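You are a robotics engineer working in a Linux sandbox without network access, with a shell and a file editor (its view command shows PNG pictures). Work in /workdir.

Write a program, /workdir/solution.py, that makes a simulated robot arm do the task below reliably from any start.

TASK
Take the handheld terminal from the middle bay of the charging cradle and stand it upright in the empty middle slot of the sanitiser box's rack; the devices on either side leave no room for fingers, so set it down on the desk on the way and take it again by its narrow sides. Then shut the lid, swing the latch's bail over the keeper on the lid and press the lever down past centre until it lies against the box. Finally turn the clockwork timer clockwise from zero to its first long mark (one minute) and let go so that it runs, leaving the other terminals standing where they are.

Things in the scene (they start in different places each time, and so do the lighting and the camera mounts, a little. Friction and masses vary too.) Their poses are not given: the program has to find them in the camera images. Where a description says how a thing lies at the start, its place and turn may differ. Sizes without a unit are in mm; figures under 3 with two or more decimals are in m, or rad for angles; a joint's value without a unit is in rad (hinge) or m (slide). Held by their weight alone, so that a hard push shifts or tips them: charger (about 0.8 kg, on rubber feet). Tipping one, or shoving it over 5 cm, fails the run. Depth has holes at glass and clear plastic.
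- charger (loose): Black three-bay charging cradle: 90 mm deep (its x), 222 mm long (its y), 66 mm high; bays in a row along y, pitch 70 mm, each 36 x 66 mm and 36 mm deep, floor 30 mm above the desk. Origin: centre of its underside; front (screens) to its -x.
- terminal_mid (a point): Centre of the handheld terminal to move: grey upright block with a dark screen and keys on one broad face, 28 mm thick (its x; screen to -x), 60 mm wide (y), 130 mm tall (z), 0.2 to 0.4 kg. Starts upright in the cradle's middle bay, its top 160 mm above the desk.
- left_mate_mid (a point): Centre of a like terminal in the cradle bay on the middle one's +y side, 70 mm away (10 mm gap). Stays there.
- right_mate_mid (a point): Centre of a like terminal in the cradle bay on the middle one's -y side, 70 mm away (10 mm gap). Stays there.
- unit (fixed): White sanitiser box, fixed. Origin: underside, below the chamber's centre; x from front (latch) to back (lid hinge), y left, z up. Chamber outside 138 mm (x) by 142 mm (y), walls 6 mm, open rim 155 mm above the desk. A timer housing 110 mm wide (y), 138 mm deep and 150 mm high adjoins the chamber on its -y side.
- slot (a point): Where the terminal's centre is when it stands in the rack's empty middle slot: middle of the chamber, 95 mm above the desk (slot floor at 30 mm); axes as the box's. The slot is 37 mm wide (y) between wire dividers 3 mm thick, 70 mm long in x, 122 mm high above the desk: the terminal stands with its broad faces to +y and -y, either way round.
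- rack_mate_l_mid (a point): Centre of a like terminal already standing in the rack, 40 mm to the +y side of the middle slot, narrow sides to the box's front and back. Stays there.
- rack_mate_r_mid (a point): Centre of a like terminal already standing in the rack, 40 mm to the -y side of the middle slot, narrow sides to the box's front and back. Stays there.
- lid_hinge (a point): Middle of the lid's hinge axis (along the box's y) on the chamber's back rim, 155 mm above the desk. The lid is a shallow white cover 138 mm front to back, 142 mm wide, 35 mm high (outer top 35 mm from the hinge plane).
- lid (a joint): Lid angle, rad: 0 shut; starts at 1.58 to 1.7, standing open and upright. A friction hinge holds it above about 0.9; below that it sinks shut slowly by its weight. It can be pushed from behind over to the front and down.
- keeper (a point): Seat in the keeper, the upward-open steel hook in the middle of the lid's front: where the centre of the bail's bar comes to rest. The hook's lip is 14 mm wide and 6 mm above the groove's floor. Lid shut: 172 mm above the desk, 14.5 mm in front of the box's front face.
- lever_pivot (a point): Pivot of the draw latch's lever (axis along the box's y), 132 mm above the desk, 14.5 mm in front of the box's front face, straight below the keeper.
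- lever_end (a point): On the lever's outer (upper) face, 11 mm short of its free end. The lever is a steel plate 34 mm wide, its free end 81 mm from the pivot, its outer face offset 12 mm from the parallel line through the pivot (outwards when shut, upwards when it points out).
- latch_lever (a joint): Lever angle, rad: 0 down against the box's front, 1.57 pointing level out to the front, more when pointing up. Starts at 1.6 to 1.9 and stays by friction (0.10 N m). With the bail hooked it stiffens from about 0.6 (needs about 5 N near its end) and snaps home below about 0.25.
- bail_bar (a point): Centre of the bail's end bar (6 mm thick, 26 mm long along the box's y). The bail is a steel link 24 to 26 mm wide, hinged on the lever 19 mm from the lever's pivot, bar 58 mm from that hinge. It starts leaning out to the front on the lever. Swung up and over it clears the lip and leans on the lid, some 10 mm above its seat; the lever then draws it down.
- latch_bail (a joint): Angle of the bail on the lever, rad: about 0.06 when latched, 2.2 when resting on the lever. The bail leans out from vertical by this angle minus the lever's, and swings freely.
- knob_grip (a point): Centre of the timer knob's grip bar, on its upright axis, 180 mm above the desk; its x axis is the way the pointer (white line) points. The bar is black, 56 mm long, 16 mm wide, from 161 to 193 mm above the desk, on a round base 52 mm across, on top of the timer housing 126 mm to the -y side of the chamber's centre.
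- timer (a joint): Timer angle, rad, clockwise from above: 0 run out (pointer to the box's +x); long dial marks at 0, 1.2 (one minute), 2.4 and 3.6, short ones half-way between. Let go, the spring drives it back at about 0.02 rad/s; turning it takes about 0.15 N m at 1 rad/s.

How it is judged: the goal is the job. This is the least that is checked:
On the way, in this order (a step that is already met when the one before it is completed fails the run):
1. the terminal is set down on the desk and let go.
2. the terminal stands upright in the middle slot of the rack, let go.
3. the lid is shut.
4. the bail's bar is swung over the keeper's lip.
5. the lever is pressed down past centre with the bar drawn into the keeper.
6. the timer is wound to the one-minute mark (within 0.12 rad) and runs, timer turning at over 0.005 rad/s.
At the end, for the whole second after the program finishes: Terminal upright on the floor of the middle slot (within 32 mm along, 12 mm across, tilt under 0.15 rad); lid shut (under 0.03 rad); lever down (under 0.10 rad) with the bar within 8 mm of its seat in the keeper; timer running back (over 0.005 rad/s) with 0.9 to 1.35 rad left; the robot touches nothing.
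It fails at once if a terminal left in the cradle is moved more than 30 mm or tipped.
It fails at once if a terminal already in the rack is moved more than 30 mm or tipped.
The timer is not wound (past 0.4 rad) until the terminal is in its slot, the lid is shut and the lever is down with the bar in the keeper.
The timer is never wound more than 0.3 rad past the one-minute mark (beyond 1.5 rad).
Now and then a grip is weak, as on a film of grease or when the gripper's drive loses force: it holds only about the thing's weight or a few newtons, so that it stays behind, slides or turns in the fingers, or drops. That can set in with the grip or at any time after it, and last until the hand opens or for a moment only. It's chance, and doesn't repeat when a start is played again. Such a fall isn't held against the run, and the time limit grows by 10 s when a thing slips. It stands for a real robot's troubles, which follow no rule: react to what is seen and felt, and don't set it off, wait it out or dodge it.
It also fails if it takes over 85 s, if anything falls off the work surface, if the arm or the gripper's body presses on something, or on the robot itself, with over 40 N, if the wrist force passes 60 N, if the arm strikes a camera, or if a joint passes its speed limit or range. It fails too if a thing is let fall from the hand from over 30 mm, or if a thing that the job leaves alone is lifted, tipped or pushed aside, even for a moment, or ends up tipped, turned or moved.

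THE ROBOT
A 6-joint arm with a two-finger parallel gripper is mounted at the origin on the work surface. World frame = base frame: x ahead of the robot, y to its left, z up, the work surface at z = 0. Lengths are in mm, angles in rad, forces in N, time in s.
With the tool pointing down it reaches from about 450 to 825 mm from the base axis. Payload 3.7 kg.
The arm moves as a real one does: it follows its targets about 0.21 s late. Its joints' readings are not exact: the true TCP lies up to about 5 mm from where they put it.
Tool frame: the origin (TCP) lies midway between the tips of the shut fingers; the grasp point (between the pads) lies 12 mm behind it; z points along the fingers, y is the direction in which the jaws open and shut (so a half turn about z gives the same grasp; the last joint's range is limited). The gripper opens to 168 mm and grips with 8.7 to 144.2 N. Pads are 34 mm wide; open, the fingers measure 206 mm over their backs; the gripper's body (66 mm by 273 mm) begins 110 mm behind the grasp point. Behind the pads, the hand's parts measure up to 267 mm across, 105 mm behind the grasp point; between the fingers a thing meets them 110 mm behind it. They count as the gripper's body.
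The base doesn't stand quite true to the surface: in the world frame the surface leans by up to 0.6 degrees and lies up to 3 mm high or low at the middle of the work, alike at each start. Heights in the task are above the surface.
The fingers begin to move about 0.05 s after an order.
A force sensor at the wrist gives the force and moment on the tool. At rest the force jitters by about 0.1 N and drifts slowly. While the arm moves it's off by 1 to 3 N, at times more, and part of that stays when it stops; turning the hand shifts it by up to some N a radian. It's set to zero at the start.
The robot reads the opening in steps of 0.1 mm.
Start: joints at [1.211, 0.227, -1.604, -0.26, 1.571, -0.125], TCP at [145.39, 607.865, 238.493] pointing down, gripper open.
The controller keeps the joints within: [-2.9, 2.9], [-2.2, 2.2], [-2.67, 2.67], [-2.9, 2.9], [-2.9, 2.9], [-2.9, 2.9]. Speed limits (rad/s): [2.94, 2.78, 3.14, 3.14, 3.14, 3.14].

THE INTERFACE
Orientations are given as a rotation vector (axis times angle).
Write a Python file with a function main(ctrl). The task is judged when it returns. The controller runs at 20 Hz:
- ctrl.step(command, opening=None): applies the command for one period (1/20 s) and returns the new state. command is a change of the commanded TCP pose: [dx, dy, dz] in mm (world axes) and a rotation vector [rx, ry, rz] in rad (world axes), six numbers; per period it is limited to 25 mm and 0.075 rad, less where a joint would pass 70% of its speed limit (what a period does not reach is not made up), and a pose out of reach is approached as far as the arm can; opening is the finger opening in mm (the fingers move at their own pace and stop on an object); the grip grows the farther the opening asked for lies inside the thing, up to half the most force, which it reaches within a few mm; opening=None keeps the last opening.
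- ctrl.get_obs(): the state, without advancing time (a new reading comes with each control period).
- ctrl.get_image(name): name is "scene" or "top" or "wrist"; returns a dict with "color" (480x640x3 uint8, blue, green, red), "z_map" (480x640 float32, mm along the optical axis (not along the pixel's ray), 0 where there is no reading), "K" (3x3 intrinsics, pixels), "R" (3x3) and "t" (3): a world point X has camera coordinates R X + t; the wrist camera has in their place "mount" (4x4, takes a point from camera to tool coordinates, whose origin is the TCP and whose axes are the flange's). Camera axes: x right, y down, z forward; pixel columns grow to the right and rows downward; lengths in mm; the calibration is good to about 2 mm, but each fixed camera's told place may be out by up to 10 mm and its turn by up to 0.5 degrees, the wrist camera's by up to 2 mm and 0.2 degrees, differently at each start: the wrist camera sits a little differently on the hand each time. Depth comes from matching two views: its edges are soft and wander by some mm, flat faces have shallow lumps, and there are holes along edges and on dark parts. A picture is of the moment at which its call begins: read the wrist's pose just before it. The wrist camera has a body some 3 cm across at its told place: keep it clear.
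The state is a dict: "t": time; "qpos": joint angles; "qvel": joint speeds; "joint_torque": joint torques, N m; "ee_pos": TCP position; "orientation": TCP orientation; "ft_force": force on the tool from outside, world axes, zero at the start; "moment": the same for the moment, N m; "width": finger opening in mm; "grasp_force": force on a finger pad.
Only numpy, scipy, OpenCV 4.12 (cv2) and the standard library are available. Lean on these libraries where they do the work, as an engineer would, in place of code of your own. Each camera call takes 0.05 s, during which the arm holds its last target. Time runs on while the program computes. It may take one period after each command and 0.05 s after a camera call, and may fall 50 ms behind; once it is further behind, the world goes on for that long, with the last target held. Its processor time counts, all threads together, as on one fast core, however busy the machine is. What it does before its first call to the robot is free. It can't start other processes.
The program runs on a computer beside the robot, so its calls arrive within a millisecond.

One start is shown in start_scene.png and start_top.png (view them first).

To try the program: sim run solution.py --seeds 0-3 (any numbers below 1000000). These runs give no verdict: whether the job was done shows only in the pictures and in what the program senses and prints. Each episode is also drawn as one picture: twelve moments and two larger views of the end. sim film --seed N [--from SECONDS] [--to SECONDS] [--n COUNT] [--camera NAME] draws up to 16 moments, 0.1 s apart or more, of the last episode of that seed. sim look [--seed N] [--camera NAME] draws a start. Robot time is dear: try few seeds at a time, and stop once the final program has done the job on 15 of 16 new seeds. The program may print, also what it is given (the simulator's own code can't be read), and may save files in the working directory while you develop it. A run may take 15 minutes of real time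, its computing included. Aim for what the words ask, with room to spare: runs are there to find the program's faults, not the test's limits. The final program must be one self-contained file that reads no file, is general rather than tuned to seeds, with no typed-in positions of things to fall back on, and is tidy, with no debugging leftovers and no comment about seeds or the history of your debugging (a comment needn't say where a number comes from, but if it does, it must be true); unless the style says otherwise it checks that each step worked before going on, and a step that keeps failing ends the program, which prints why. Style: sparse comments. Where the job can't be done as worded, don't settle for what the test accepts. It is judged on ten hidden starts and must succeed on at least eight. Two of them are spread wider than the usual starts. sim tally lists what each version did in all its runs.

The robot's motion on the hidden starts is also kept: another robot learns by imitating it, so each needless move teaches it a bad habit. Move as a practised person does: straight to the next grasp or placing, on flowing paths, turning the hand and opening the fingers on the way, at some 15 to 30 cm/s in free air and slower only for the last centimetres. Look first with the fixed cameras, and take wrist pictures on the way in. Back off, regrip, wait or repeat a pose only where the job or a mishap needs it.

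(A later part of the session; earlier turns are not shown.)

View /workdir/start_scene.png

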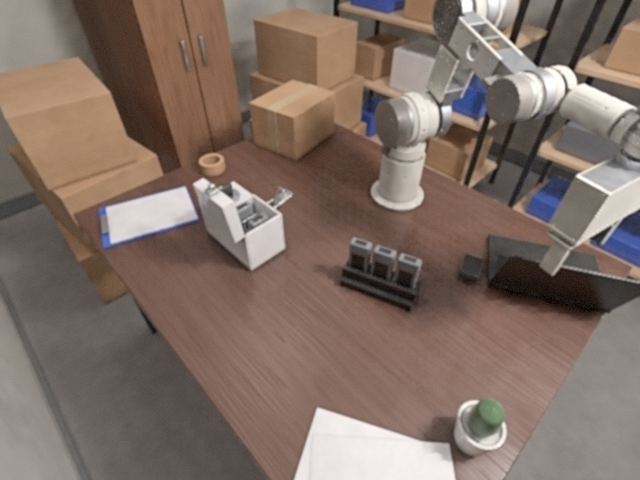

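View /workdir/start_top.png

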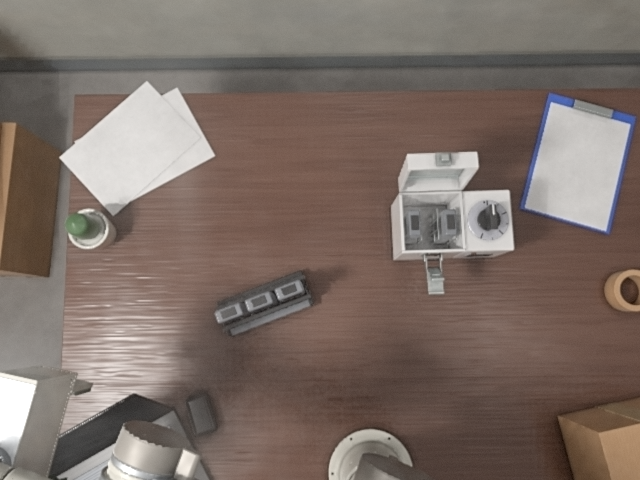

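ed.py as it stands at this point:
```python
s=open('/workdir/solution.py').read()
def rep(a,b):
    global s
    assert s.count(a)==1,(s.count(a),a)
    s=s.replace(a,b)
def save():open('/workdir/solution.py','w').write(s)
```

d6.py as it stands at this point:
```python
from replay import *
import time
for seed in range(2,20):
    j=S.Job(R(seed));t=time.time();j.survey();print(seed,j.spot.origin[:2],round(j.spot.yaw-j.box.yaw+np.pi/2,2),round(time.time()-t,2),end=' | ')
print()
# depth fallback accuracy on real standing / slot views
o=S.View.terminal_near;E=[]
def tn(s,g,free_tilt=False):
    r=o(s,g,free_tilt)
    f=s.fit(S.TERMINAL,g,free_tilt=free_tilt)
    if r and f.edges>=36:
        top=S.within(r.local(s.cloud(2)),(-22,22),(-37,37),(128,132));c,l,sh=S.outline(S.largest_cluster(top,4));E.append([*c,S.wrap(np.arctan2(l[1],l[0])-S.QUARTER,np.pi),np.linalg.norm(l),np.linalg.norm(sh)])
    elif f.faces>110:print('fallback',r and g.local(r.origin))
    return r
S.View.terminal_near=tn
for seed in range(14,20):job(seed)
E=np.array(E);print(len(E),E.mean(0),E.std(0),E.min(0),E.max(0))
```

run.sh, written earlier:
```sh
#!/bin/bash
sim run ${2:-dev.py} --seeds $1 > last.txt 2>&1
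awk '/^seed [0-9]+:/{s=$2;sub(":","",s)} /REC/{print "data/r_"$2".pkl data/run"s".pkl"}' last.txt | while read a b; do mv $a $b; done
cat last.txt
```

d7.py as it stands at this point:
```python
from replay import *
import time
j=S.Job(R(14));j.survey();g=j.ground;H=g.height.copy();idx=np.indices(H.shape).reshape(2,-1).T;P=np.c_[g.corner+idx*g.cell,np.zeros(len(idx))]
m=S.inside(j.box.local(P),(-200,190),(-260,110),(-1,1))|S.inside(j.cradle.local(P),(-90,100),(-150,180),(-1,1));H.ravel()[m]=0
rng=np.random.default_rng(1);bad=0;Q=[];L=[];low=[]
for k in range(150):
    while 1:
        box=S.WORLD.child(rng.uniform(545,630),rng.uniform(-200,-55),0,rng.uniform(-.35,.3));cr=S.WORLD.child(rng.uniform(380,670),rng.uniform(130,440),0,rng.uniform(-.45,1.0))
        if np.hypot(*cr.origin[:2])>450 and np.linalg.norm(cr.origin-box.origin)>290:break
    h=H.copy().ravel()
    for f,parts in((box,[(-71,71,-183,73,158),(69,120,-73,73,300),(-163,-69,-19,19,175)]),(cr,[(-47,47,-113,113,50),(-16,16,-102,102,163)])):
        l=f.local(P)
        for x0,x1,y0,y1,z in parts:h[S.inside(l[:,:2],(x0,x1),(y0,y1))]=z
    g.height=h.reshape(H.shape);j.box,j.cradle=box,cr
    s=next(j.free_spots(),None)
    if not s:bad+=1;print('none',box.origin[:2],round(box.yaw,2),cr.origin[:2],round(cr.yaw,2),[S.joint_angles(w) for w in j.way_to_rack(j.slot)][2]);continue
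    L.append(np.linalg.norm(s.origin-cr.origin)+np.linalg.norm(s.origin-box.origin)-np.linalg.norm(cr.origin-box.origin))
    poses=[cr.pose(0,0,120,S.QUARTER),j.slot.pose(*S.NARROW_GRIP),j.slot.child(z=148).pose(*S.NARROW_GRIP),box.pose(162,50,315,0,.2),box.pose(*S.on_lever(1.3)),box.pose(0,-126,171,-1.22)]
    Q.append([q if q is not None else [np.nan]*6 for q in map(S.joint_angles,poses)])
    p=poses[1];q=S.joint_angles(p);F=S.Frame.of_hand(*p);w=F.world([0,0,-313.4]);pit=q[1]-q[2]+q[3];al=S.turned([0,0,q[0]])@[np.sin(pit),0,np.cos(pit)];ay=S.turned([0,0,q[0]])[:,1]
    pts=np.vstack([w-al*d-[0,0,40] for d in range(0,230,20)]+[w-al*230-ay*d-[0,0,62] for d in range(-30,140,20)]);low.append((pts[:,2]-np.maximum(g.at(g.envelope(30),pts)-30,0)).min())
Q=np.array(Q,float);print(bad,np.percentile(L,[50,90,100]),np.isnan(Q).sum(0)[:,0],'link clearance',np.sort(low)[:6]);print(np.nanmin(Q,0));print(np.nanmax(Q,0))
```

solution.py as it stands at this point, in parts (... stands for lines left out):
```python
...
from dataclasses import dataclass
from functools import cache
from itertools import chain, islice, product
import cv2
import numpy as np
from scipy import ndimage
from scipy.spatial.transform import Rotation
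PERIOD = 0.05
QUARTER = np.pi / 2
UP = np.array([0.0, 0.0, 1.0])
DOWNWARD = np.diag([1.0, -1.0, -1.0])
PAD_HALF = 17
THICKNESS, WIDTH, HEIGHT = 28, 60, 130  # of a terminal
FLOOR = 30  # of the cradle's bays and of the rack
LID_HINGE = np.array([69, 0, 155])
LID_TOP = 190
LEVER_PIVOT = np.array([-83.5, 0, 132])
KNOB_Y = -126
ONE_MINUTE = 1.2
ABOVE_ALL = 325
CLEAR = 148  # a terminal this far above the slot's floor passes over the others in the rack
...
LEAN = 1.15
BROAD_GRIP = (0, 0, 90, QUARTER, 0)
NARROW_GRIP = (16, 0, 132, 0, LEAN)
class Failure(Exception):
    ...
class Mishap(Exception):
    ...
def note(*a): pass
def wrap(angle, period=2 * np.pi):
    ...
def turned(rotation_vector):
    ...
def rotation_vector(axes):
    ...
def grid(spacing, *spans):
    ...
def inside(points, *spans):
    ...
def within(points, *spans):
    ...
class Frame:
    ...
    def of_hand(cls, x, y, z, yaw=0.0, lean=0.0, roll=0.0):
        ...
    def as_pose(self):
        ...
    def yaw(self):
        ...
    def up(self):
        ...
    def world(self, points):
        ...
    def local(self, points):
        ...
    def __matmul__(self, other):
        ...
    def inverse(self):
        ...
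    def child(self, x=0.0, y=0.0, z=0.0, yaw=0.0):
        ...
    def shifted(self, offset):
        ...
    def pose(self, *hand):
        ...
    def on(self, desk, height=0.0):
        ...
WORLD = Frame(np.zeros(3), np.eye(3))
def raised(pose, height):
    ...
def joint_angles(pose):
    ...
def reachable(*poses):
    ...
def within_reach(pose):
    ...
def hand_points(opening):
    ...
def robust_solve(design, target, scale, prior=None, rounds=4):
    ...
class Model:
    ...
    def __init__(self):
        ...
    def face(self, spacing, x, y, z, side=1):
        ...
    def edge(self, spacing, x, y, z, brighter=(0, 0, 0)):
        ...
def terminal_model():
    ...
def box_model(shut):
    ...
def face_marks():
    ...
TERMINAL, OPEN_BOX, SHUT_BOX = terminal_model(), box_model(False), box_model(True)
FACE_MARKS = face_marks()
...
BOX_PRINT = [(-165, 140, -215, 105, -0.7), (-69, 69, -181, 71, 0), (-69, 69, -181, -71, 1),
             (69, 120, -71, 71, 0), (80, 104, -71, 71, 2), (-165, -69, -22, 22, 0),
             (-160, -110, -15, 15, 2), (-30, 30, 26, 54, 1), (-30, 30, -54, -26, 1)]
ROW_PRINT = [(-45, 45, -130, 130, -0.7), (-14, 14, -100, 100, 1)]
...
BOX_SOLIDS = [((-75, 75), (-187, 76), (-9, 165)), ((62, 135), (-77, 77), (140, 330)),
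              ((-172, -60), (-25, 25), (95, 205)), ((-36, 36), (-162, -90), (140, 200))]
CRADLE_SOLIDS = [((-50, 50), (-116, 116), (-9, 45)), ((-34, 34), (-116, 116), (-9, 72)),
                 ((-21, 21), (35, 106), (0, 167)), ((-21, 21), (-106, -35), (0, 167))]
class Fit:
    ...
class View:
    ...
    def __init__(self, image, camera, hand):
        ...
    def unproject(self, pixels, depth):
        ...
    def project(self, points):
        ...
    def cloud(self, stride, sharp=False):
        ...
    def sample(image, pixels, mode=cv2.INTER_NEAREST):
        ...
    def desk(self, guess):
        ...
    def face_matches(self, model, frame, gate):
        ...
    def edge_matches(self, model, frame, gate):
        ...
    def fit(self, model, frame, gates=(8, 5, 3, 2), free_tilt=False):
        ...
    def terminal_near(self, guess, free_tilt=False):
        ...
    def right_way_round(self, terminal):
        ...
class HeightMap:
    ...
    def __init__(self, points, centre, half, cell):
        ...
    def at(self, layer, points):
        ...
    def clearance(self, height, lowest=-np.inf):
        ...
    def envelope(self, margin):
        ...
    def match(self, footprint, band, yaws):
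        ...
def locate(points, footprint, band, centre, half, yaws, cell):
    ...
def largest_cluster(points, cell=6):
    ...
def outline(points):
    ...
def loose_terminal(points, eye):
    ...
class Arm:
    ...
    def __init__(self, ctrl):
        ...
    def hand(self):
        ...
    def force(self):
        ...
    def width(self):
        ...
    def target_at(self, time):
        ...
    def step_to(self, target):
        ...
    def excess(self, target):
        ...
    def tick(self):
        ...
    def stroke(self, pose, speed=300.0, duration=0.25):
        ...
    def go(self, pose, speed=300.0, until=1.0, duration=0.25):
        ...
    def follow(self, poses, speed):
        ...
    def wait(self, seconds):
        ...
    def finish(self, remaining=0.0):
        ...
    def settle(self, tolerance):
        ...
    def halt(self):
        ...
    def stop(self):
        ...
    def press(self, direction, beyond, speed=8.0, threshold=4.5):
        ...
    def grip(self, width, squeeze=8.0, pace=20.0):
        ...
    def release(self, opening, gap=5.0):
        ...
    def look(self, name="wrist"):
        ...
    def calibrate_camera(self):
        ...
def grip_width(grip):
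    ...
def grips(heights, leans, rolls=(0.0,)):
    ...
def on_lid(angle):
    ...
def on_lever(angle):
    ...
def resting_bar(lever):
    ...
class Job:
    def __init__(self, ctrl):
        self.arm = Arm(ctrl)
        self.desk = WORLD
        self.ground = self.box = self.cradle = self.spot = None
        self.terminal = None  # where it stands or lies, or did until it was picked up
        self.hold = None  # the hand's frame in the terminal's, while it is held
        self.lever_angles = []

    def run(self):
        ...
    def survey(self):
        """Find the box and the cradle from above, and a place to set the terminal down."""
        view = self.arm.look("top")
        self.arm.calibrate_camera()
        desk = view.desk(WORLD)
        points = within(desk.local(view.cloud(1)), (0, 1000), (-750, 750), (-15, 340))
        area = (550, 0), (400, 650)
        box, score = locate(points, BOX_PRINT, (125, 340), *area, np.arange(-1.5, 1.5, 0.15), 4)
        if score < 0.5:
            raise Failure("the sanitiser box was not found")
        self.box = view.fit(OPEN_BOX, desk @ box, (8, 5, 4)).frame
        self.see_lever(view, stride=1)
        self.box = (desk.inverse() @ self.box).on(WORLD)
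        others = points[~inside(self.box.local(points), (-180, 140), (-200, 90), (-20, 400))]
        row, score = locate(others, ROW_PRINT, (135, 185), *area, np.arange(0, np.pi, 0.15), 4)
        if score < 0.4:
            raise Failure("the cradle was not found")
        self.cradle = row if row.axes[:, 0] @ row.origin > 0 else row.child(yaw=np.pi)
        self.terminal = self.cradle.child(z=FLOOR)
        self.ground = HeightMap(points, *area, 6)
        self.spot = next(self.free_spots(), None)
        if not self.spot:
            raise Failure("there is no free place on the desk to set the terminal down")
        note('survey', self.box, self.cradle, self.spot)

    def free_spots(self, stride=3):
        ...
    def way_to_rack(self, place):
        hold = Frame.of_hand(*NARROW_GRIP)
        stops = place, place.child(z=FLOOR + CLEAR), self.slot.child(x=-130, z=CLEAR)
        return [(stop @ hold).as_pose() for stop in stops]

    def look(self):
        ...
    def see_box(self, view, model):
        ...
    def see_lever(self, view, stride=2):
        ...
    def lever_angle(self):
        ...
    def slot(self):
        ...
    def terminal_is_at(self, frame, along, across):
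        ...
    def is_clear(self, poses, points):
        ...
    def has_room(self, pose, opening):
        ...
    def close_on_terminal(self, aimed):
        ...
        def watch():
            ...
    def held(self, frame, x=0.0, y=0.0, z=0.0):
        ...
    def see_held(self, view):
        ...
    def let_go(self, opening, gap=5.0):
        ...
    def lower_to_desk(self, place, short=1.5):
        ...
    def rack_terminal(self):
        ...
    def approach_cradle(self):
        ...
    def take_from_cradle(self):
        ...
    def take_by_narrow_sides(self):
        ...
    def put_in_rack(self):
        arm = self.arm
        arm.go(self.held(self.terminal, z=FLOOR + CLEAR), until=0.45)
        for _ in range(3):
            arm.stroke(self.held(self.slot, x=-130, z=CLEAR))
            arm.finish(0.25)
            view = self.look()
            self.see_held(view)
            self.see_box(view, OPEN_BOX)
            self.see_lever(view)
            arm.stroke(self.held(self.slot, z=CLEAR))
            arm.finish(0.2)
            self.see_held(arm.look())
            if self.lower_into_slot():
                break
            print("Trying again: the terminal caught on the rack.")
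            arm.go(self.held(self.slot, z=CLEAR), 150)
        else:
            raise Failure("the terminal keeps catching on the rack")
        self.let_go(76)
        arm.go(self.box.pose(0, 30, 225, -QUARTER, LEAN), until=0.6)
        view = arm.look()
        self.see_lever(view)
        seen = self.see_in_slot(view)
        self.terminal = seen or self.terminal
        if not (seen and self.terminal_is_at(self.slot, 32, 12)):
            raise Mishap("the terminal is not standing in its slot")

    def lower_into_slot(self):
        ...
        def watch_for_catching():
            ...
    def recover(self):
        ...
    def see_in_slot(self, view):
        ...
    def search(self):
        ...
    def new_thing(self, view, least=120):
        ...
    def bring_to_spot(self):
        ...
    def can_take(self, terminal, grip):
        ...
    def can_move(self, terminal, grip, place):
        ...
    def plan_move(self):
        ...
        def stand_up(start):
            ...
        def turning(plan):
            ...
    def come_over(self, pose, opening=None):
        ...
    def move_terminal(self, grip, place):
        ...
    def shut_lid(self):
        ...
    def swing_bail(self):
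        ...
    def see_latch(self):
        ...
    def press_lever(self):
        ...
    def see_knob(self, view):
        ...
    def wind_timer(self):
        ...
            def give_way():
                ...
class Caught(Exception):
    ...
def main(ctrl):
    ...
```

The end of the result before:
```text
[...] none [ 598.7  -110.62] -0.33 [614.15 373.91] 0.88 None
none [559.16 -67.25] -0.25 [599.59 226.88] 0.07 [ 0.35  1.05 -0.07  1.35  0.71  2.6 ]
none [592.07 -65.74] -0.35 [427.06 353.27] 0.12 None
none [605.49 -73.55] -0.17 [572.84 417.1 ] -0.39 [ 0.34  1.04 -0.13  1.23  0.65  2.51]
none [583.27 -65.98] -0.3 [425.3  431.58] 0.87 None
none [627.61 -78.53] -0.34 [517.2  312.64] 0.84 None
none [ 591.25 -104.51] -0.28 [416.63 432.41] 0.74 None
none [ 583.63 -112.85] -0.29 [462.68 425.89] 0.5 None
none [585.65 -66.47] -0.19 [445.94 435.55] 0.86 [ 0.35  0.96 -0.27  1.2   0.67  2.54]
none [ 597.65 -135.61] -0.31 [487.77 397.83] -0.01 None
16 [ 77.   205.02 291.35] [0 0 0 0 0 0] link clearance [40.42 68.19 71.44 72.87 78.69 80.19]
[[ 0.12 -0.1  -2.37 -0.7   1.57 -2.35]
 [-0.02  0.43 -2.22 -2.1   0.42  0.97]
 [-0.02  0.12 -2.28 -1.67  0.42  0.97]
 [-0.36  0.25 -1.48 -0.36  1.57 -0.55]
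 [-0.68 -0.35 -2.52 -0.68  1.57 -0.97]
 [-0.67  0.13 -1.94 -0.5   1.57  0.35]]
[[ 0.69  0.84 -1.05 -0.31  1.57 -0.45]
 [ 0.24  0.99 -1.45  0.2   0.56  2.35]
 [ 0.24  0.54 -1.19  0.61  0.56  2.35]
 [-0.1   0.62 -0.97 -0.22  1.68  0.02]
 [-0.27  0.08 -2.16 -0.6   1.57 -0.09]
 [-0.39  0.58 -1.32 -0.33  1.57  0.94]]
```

```bash
cd /workdir; python3 - <<'E'
from ed import *
rep('''        stops = place, place.child(z=FLOOR + CLEAR), self.slot.child(x=-130, z=CLEAR)
        return [(stop @ hold).as_pose() for stop in stops]
''','''        stops = place, place.child(z=FLOOR + CLEAR), self.slot @ self.gate
        return [(stop @ hold).as_pose() for stop in stops]

    def choose_gate(self):
        """Where the terminal passes beside the open lid, in the slot's frame."""
        for turn in (0, 0.15, 0.3, 0.45):
            gate = WORLD.child(-130, -150 * turn, CLEAR, turn)
            joints = joint_angles((self.slot @ gate).pose(*NARROW_GRIP))
            if joints is not None and joints[2] < -0.85:
                break
        return gate
''')
rep("        self.spot = next(self.free_spots(), None)\n","        self.gate = self.choose_gate()\n        self.spot = next(self.free_spots(), None)\n")
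rep("arm.stroke(self.held(self.slot, x=-130, z=CLEAR))","arm.stroke(self.held(self.slot @ self.gate))")
rep("self.ground = self.box = self.cradle = self.spot = None","self.ground = self.envelope = self.box = self.cradle = self.gate = self.spot = None")
save()
E
python3 -c "
import solution as S
print(S.WORLD.child(z=30,yaw=-S.QUARTER).world([-130,-45,0]))"
sed -i 's/j.box,j.cradle=box,cr/j.box,j.cradle=box,cr;j.gate=j.choose_gate()/' d7.py; python3 d7.py; python3 d6.py | head -1
```

```text
[-45. 130.  30.]
0 [ 71.63 204.18 291.35] [0 0 0 0 0 0] link clearance [40.42 68.19 71.44 72.87 78.69 80.19]
[[ 0.12 -0.1  -2.37 -0.7   1.57 -2.35]
 [-0.02  0.43 -2.22 -2.1   0.42  0.97]
 [-0.02  0.12 -2.28 -1.67  0.42  0.97]
 [-0.36  0.25 -1.48 -0.36  1.54 -0.55]
 [-0.68 -0.35 -2.52 -0.68  1.57 -0.97]
 [-0.67  0.12 -1.95 -0.5   1.57  0.35]]
[[ 0.69  0.84 -1.05 -0.31  1.57 -0.45]
 [ 0.24  0.99 -0.91  0.59  0.65  2.51]
 [ 0.24  0.89 -0.42  1.06  0.65  2.51]
 [-0.1   0.62 -0.97 -0.22  1.68  0.16]
 [-0.2   0.08 -2.16 -0.6   1.57  0.15]
 [-0.39  0.58 -1.32 -0.33  1.57  1.11]]
2 [564.  52.] 0.0 0.43 | 3 [438. 232.] 0.0 0.38 | 4 [744. 196.] 0.6 1.09 | 5 [654. 124.] 0.3 0.51 | 6 [510.  16.] 0.0 0.35 | 7 [528.  88.] 0.0 0.32 | 8 [708. 178.] 0.3 0.54 | 9 [510.  -2.] -0.3 0.31 | 10 [744.  70.] 0.3 0.55 | 11 [708.  88.] 0.6 0.77 | 12 [600. 142.] 0.3 0.34 | 13 [510.  70.] -0.0 0.47 | 14 [546.  88.] -0.0 0.26 | 15 [654. 124.] 0.3 0.28 | 16 [690. 250.] 0.6 1.19 | 17 [546.  34.] -0.0 0.4 | 18 [528.  88.] 0.6 0.4 | 19 [456. 268.] 0.9 1.16 |
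```

```bash
cd /workdir && cat cfg.json; cat run.sh; wc solution.py; sed -n 1,420p solution.py
```

```bash
cd /workdir && sed -n 421,860p solution.py
```

```bash
cd /workdir && sed -n '861,$p' solution.py; cat dev.py
```

```text
{}
#!/bin/bash
sim run ${2:-dev.py} --seeds $1 > last.txt 2>&1
awk '/^seed [0-9]+:/{s=$2;sub(":","",s)} /REC/{print "data/r_"$2".pkl data/run"s".pkl"}' last.txt | while read a b; do mv $a $b; done
cat last.txt
 1366  6822 60911 solution.py
"""Move a terminal from its cradle into the sanitiser box, latch the box and start its timer.

Units are mm, rad, N and s. A hand pose is [x, y, z, yaw, lean, roll]: the hand starts out pointing
down, leans about its jaw axis, rolls that axis out of the level, and yaws.
"""
from dataclasses import dataclass
from functools import cache
from itertools import chain, islice, product

import cv2
import numpy as np
from scipy import ndimage
from scipy.spatial.transform import Rotation

PERIOD = 0.05
QUARTER = np.pi / 2
UP = np.array([0.0, 0.0, 1.0])
DOWNWARD = np.diag([1.0, -1.0, -1.0])

PAD_HALF = 17
THICKNESS, WIDTH, HEIGHT = 28, 60, 130  # of a terminal
FLOOR = 30  # of the cradle's bays and of the rack
LID_HINGE = np.array([69, 0, 155])
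LID_TOP = 190
LEVER_PIVOT = np.array([-83.5, 0, 132])
KNOB_Y = -126
ONE_MINUTE = 1.2
ABOVE_ALL = 325
CLEAR = 148  # a terminal this far above the slot's floor passes over the others in the rack

# Grips as (x, y, z, yaw, lean) in the terminal's frame. An upright hand would come down on the
# open lid, so the narrow sides are taken leaning far enough for the hand's body to pass beside the
# lid, and high enough for the pads to stay above the next terminal in the rack.
LEAN = 1.15
BROAD_GRIP = (0, 0, 90, QUARTER, 0)
NARROW_GRIP = (16, 0, 132, 0, LEAN)


class Failure(Exception):
    """The job cannot go on."""


class Mishap(Exception):
    """A step went wrong and may be tried again."""


def note(*a): pass


# ---------------------------------------------------------------- geometry

def wrap(angle, period=2 * np.pi):
    return (angle + period / 2) % period - period / 2


def turned(rotation_vector):
    return cv2.Rodrigues(np.array(rotation_vector, float))[0]


def rotation_vector(axes):
    return Rotation.from_matrix(axes).as_rotvec()


def grid(spacing, *spans):
    """Points filling a cuboid; each span is (low, high) or a single value."""
    ticks = [np.linspace(*s, int((s[1] - s[0]) / spacing) + 2) if np.ndim(s) else [s] for s in spans]
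    return np.stack(np.meshgrid(*ticks), -1).reshape(-1, 3)


def inside(points, *spans):
    low, high = np.transpose(spans)
    return np.all((points > low) & (points < high), -1)


def within(points, *spans):
    return points[inside(points, *spans)]


@dataclass
class Frame:
    """A rigid pose. Objects have their origin at the centre of their underside."""
    origin: np.ndarray
    axes: np.ndarray

    @classmethod
    def of_hand(cls, x, y, z, yaw=0.0, lean=0.0, roll=0.0):
        axes = turned([0, 0, yaw]) @ turned([roll, 0, 0]) @ turned([0, -lean, 0]) @ DOWNWARD
        return cls(np.array([x, y, z], float), axes)

    def as_pose(self):
        yaw, roll, pitch = Rotation.from_matrix(self.axes @ DOWNWARD).as_euler("ZXY")
        bearing = np.arctan2(self.origin[1], self.origin[0])
        return np.r_[self.origin, bearing + wrap(yaw - bearing), -pitch, roll]

    @property
    def yaw(self):
        return np.arctan2(self.axes[1, 0], self.axes[0, 0])

    @property
    def up(self):
        return self.axes[:, 2]

    def world(self, points):
        return np.asarray(points, float) @ self.axes.T + self.origin

    def local(self, points):
        return (points - self.origin) @ self.axes

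    def __matmul__(self, other):
        return Frame(self.world(other.origin), self.axes @ other.axes)

    def inverse(self):
        return Frame(-self.origin @ self.axes, self.axes.T)

    def child(self, x=0.0, y=0.0, z=0.0, yaw=0.0):
        return Frame(self.world([x, y, z]), self.axes @ turned([0, 0, yaw]))

    def shifted(self, offset):
        return Frame(self.origin + offset, self.axes)

    def pose(self, *hand):
        """The world pose of a hand pose given in this frame."""
        return (self @ Frame.of_hand(*hand)).as_pose()

    def on(self, desk, height=0.0):
        """This frame set upright on the desk, or that far above it."""
        relative = desk.inverse() @ self
        return desk.child(*relative.origin[:2], height, relative.yaw)


WORLD = Frame(np.zeros(3), np.eye(3))


def raised(pose, height):
    return np.r_[pose[:2], height, pose[3:]]


def joint_angles(pose):
    """Inverse kinematics, elbow up; None where the pose is out of reach."""
    shoulder, upper, fore, offset, link, hand = 309.58, 334.6, 325.74, 78.0, 230.16, 313.39
    axes = Frame.of_hand(*pose).axes
    wrist = pose[:3] - hand * axes[:, 2]
    radius = np.hypot(*wrist[:2])
    if radius <= offset:
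        return None
    q1 = np.arctan2(wrist[1], wrist[0]) - np.arcsin(offset / radius)
    axes = turned([0, 0, -q1]) @ axes
    pitch = np.arctan2(-axes[2, 2], axes[0, 2])
    along = np.array([np.sin(pitch), 0, np.cos(pitch)])
    q5 = QUARTER + np.arcsin(axes[1, 2])
    q6 = -np.arctan2(along @ axes[:, 1], along @ axes[:, 0])
    out = np.sqrt(radius**2 - offset**2) - link * along[0]
    up = wrist[2] - shoulder - link * along[2]
    bend = (out**2 + up**2 - upper**2 - fore**2) / (2 * upper * fore)
    if abs(bend) > 1:
        return None
    bend = np.arccos(bend)
    q2 = np.arctan2(out, up) - np.arctan2(fore * np.sin(bend), upper + fore * np.cos(bend))
    return np.array([q1, q2, -bend, pitch - q2 - bend, q5, q6])


def reachable(*poses):
    """Whether the way through the poses spares the joints' limits and keeps the wrist link high."""
    between = (p for a, b in zip(poses, poses[1:]) for p in np.linspace(a, b, 6)[1:-1])
    return all(q is not None and np.all(np.abs(q) < [2.8, 2.1, 2.58, 2.7, 2.8, 2.75])
               and q[2] < -0.4 and q[4] > 0.3 and q[1] - q[2] + q[3] > 0.9
               for q in map(joint_angles, chain(poses, between)))


def within_reach(pose):
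    """The pose, shifted towards or away from the base where the elbow's range requires it."""
    pose = pose.copy()
    for _ in range(20):
        q = joint_angles(pose)
        if q is not None and -2.65 < q[2] < -0.25:
            return pose
        pose[:2] *= 0.997 if q is None or q[2] > -1 else 1.003
    raise Failure("a pose that the job needs is out of reach")


@cache
def hand_points(opening):
    """Points on the fingers, body, wrist and camera, in the tool frame."""
    finger = grid(22, (-PAD_HALF, PAD_HALF), (opening / 2, opening / 2 + 19), (-117, 0))
    body = grid(22, (-33, 33), (-137, 137), (-240, -117))
    body = body[~inside(body, (-32, 32), (-136, 136), (-241, -118))]
    return np.vstack([finger, finger * [1, -1, 1], body, grid(40, (-45, 45), (-45, 45), (-360, -260)),
                      grid(22, (80, 120), (-39, 1), (-240, -200))])


def robust_solve(design, target, scale, prior=None, rounds=4):
    """Linear least squares with Cauchy weights; prior holds each unknown towards zero."""
    damping = np.diag(np.full(design.shape[1], 1e-6) if prior is None else prior)
    solution = np.zeros(design.shape[1])
    for step in range(rounds):
        width = scale * 2 ** (rounds - 1 - step)
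        weighted = design.T / (1 + ((target - design @ solution) / width) ** 2)
        solution = np.linalg.solve(weighted @ design + damping, weighted @ target)
    return solution


# ---------------------------------------------------------------- object models

class Model:
    """Sample points on an object's flat faces and along its visible edges."""

    def __init__(self):
        self.faces = np.empty((0, 6))  # point, outward normal
        self.edges = np.empty((0, 9))  # point, direction, direction of the brighter side or zero

    def face(self, spacing, x, y, z, side=1):
        points = grid(spacing, x, y, z)
        normal = [side * (np.ndim(s) == 0) for s in (x, y, z)]
        self.faces = np.vstack([self.faces, np.c_[points, np.tile(normal, (len(points), 1))]])

    def edge(self, spacing, x, y, z, brighter=(0, 0, 0)):
        points = grid(spacing, x, y, z)
        rest = [*(np.ndim(s) for s in (x, y, z)), *brighter]
        self.edges = np.vstack([self.edges, np.c_[points, np.tile(rest, (len(points), 1))]])


def terminal_model():
    model = Model()
    model.face(2.5, (-9, 9), (-24, 24), HEIGHT)
    for s in (1, -1):
        model.face(6, 14 * s, (-24, 24), (60, 124), s)
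        model.edge(2.5, 8.5 * s, (-14, 14), HEIGHT, (s, 0, 0))  # the dark window in its top
        model.edge(2.5, (-6, 6), 16.8 * s, HEIGHT, (0, s, 0))
    return model


def box_model(shut):
    model = Model()
    model.face(9, (-60, 60), 71, (20, 145))
    model.face(9, -69, (-170, -30), (60, 140), -1)
    model.face(9, -69, (30, 62), (20, 140), -1)
    model.face(4, (50, 62), (-174, -80), 150)
    model.face(4, (-62, -50), (-174, -80), 150)
    for s in (1, -1):
        model.edge(4, 68.3 * s, (-174, -78), 150)  # the timer housing's edges are rounded
    if shut:
        model.face(12, (-58, 58), (-60, 60), LID_TOP)
        model.edge(4, (-62, 62), -180, 150)
        for s in (1, -1):
            model.edge(4, 69 * s, (-65, 65), LID_TOP)
            model.edge(4, (-62, 62), 71 * s, LID_TOP)
    else:
        model.face(9, (-56, 56), -65, (125, 148))
        model.face(6, (88, 100), 71, (170, 280))
        model.edge(4, -69, (-65, 65), 155)
        model.edge(4, (-58, 58), 65, 155, (0, 1, 0))
        for s in (1, -1):
            model.edge(4, 69 * s, 71, (15, 150), (-s, 0, 0))
    return model


def face_marks():
    """The terminal's front and back at 1 mm a pixel, bottom row first, without their borders."""
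    front, back = np.ones((2, HEIGHT, WIDTH), np.float32)
    front[66:118, 6:54] = 0
    for z, y in product(range(11, 48, 12), range(10, 41, 15)):
        front[z:z + 8, y:y + 10] = 0
    back[15:95, 10:50] = 0
    return [cv2.GaussianBlur(face, (0, 0), 1.5)[6:-6, 5:-5].copy() for face in (front, back)]


TERMINAL, OPEN_BOX, SHUT_BOX = terminal_model(), box_model(False), box_model(True)
FACE_MARKS = face_marks()

# Footprints seen from above, painted in order: (x0, x1, y0, y1, weight).
BOX_PRINT = [(-165, 140, -215, 105, -0.7), (-69, 69, -181, 71, 0), (-69, 69, -181, -71, 1),
             (69, 120, -71, 71, 0), (80, 104, -71, 71, 2), (-165, -69, -22, 22, 0),
             (-160, -110, -15, 15, 2), (-30, 30, 26, 54, 1), (-30, 30, -54, -26, 1)]
ROW_PRINT = [(-45, 45, -130, 130, -0.7), (-14, 14, -100, 100, 1)]

# The space that the box and the cradle with its other terminals take up, with a margin.
BOX_SOLIDS = [((-75, 75), (-187, 76), (-9, 165)), ((62, 135), (-77, 77), (140, 330)),
              ((-172, -60), (-25, 25), (95, 205)), ((-36, 36), (-162, -90), (140, 200))]
CRADLE_SOLIDS = [((-50, 50), (-116, 116), (-9, 45)), ((-34, 34), (-116, 116), (-9, 72)),
                 ((-21, 21), (35, 106), (0, 167)), ((-21, 21), (-106, -35), (0, 167))]


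# ---------------------------------------------------------------- vision

@dataclass
class Fit:
    frame: Frame
    faces: int  # how many model points agree with the picture
    edges: int


class View:
    """One picture, with the poses that the camera and the hand had."""

    def __init__(self, image, camera, hand):
        self.K, self.depth = image["K"], image["z_map"]
        self.camera, self.hand = camera, hand
        self.grey = cv2.GaussianBlur(
            cv2.cvtColor(image["color"], cv2.COLOR_BGR2GRAY).astype(np.float32), (0, 0), 0.8)
        self.nearest = cv2.erode(np.where(self.depth > 0, self.depth, np.float32(1e4)),
                                 np.ones((9, 9), np.uint8))

    def unproject(self, pixels, depth):
        flat = (pixels - self.K[:2, 2]) / self.K[0, 0]
        return self.camera.world(np.c_[flat, np.ones(len(flat))] * depth[:, None])

    def project(self, points):
        seen = self.camera.local(points)
        depth = np.maximum(seen[:, 2], 1)
        return seen[:, :2] / depth[:, None] * self.K[0, 0] + self.K[:2, 2], depth

    def cloud(self, stride, sharp=False):
        """World points; sharp leaves out those that the soft depth smears behind an edge."""
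        depth = self.depth[::stride, ::stride]
        keep = depth > 0
        if sharp:
            keep &= depth - self.nearest[::stride, ::stride] < 16
        rows, cols = np.nonzero(keep)
        return self.unproject(np.c_[cols, rows] * stride, depth[keep])

    @staticmethod
    def sample(image, pixels, mode=cv2.INTER_NEAREST):
        table = pixels.astype(np.float32).reshape(len(pixels), -1, 2)
        return cv2.remap(image, table, None, mode).reshape(pixels.shape[:-1])

    def desk(self, guess):
        """The desk's plane as this picture has it."""
        points = within(guess.local(self.cloud(7)), (150, 850), (-500, 600), (-30, 30))
        if len(points) < 500:
            return guess
        design = np.c_[points[:, 1], -points[:, 0], np.ones(len(points))]
        *tilt, height = robust_solve(design, points[:, 2], 0.8, rounds=6)
        return guess @ Frame(height * UP, turned([*tilt, 0]))

    def face_matches(self, model, frame, gate):
        """Model points, their normals, and how far along these the measured surface lies."""
        points, normals = np.split(model.faces, 2, axis=1)
        sight = frame.local(self.camera.origin) - points
        facing = np.sum(sight * normals, 1) / np.linalg.norm(sight, axis=1)
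        pixels = np.round(self.project(frame.world(points))[0])
        depth = self.sample(self.depth, pixels)
        offset = np.sum((frame.local(self.unproject(pixels, depth)) - points) * normals, 1)
        keep = (depth > 0) & (facing > 0.25) & (np.abs(offset) < gate)
        return points[keep], normals[keep], offset[keep]

    def edge_matches(self, model, frame, gate):
        """The same for edges: each is matched to the plane through the camera and its image."""
        points, along, brighter = np.split(model.edges, 3, axis=1)
        pixels, depth = self.project(frame.world(points))
        normals = np.cross(points - frame.local(self.camera.origin), along)
        normals /= np.linalg.norm(normals, axis=1, keepdims=True)
        across = self.project(frame.world(points + normals))[0] - pixels
        steps = np.arange(-gate, gate + 0.25, 0.5)
        profile = self.sample(self.grey, pixels[:, None] + across[:, None] * steps[:, None],
                              cv2.INTER_LINEAR)
        slope = np.gradient(profile, axis=1)
        sign = np.sign(np.sum(normals * brighter, 1))[:, None]
        slope = np.where(sign == 0, np.abs(slope), sign * slope) * np.exp(-0.5 * (steps / gate) ** 2)
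        peak = slope.max(1, keepdims=True)
        near_peak = np.abs(steps - steps[slope.argmax(1), None]) <= 1
        weight = np.maximum(slope - 0.5 * peak, 0) * near_peak + 1e-9
        offset = weight @ steps / weight.sum(1)
        unhidden = np.abs(self.sample(self.nearest, pixels) - depth) < 14 + gate
        keep = inside(pixels, (20, 620), (20, 460)) & unhidden & (peak[:, 0] > 1.0)
        return points[keep], normals[keep], offset[keep]

    def fit(self, model, frame, gates=(8, 5, 3, 2), free_tilt=False):
        """Refine an object's frame on the depth of its faces and the image of its edges."""
        pivot = model.edges[:, :3].mean(0)
        tilt_prior = 1e2 if free_tilt else 1e12
        for gate in gates:
            faces = self.face_matches(model, frame, gate)
            edges = self.edge_matches(model, frame, gate)
            points, normals, offset = (np.concatenate(pair) for pair in zip(faces, edges))
            design = np.c_[normals, np.cross(points - pivot, normals)]
            change = robust_solve(design, offset, 0.25 * gate,
                                  [1, 1, 1, tilt_prior, tilt_prior, 3e2], rounds=3)
            turn = turned(change[3:])
            frame = frame @ Frame(pivot + change[:3] - turn @ pivot, turn)
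        return Fit(frame, np.sum(np.abs(faces[2]) < 1.5), np.sum(np.abs(edges[2]) < 1.5))

    def terminal_near(self, guess, free_tilt=False):
        """The frame of a terminal whose top is seen within about a centimetre of the guess."""
        fit = self.fit(TERMINAL, guess, free_tilt=free_tilt)
        note('term', guess.local(fit.frame.world([0, 0, 130])), rotation_vector(guess.axes.T @ fit.frame.axes), fit.faces, fit.edges)
        if fit.faces < 110:
            return None
        if fit.edges >= 30:
            return fit.frame
        # Glare can wash out the window; the top's outline in depth then stands in for it.
        top = within(fit.frame.local(self.cloud(2)), (-22, 22), (-37, 37), (HEIGHT - 2, HEIGHT + 2))
        centre, long, short = outline(largest_cluster(top, 4))
        note('outline', centre, long, short)
        if np.linalg.norm(long) < 47 or np.linalg.norm(short) < 17:
            return None
        return fit.frame.child(*centre, 0, wrap(np.arctan2(long[1], long[0]) - QUARTER, np.pi))

    def right_way_round(self, terminal):
        """The frame with its true top up, judged by the marks on a broad face; None if unclear."""
        sight = terminal.local(self.camera.origin) - HEIGHT / 2 * UP
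        if abs(sight[0]) < 0.25 * np.linalg.norm(sight):
            return None
        z, y = np.mgrid[0:HEIGHT, -WIDTH // 2:WIDTH // 2] + 0.5
        points = np.stack([np.full_like(y, np.sign(sight[0]) * THICKNESS / 2), y, z], -1)
        pixels = self.project(terminal.world(points.reshape(-1, 3)))[0].reshape(HEIGHT, WIDTH, 2)
        face = self.sample(self.grey, pixels, cv2.INTER_LINEAR)
        kept, reversed_ = (max(cv2.matchTemplate(picture, marks, cv2.TM_CCOEFF_NORMED).max()
                               for marks in FACE_MARKS) for picture in (face, face[::-1].copy()))
        note('marks', kept, reversed_)
        if max(kept, reversed_) < 0.5 or abs(kept - reversed_) < 0.1:
            return None
        return terminal if kept > reversed_ else terminal @ Frame(HEIGHT * UP, DOWNWARD)


class HeightMap:
    """The highest point seen over each cell of the desk, from points in the desk's frame."""

    def __init__(self, points, centre, half, cell):
        self.cell, self.corner = cell, np.subtract(centre, half, dtype=float)
        self.height = np.full(np.ceil(np.multiply(half, 2 / cell)).astype(int), -50, np.float32)
```

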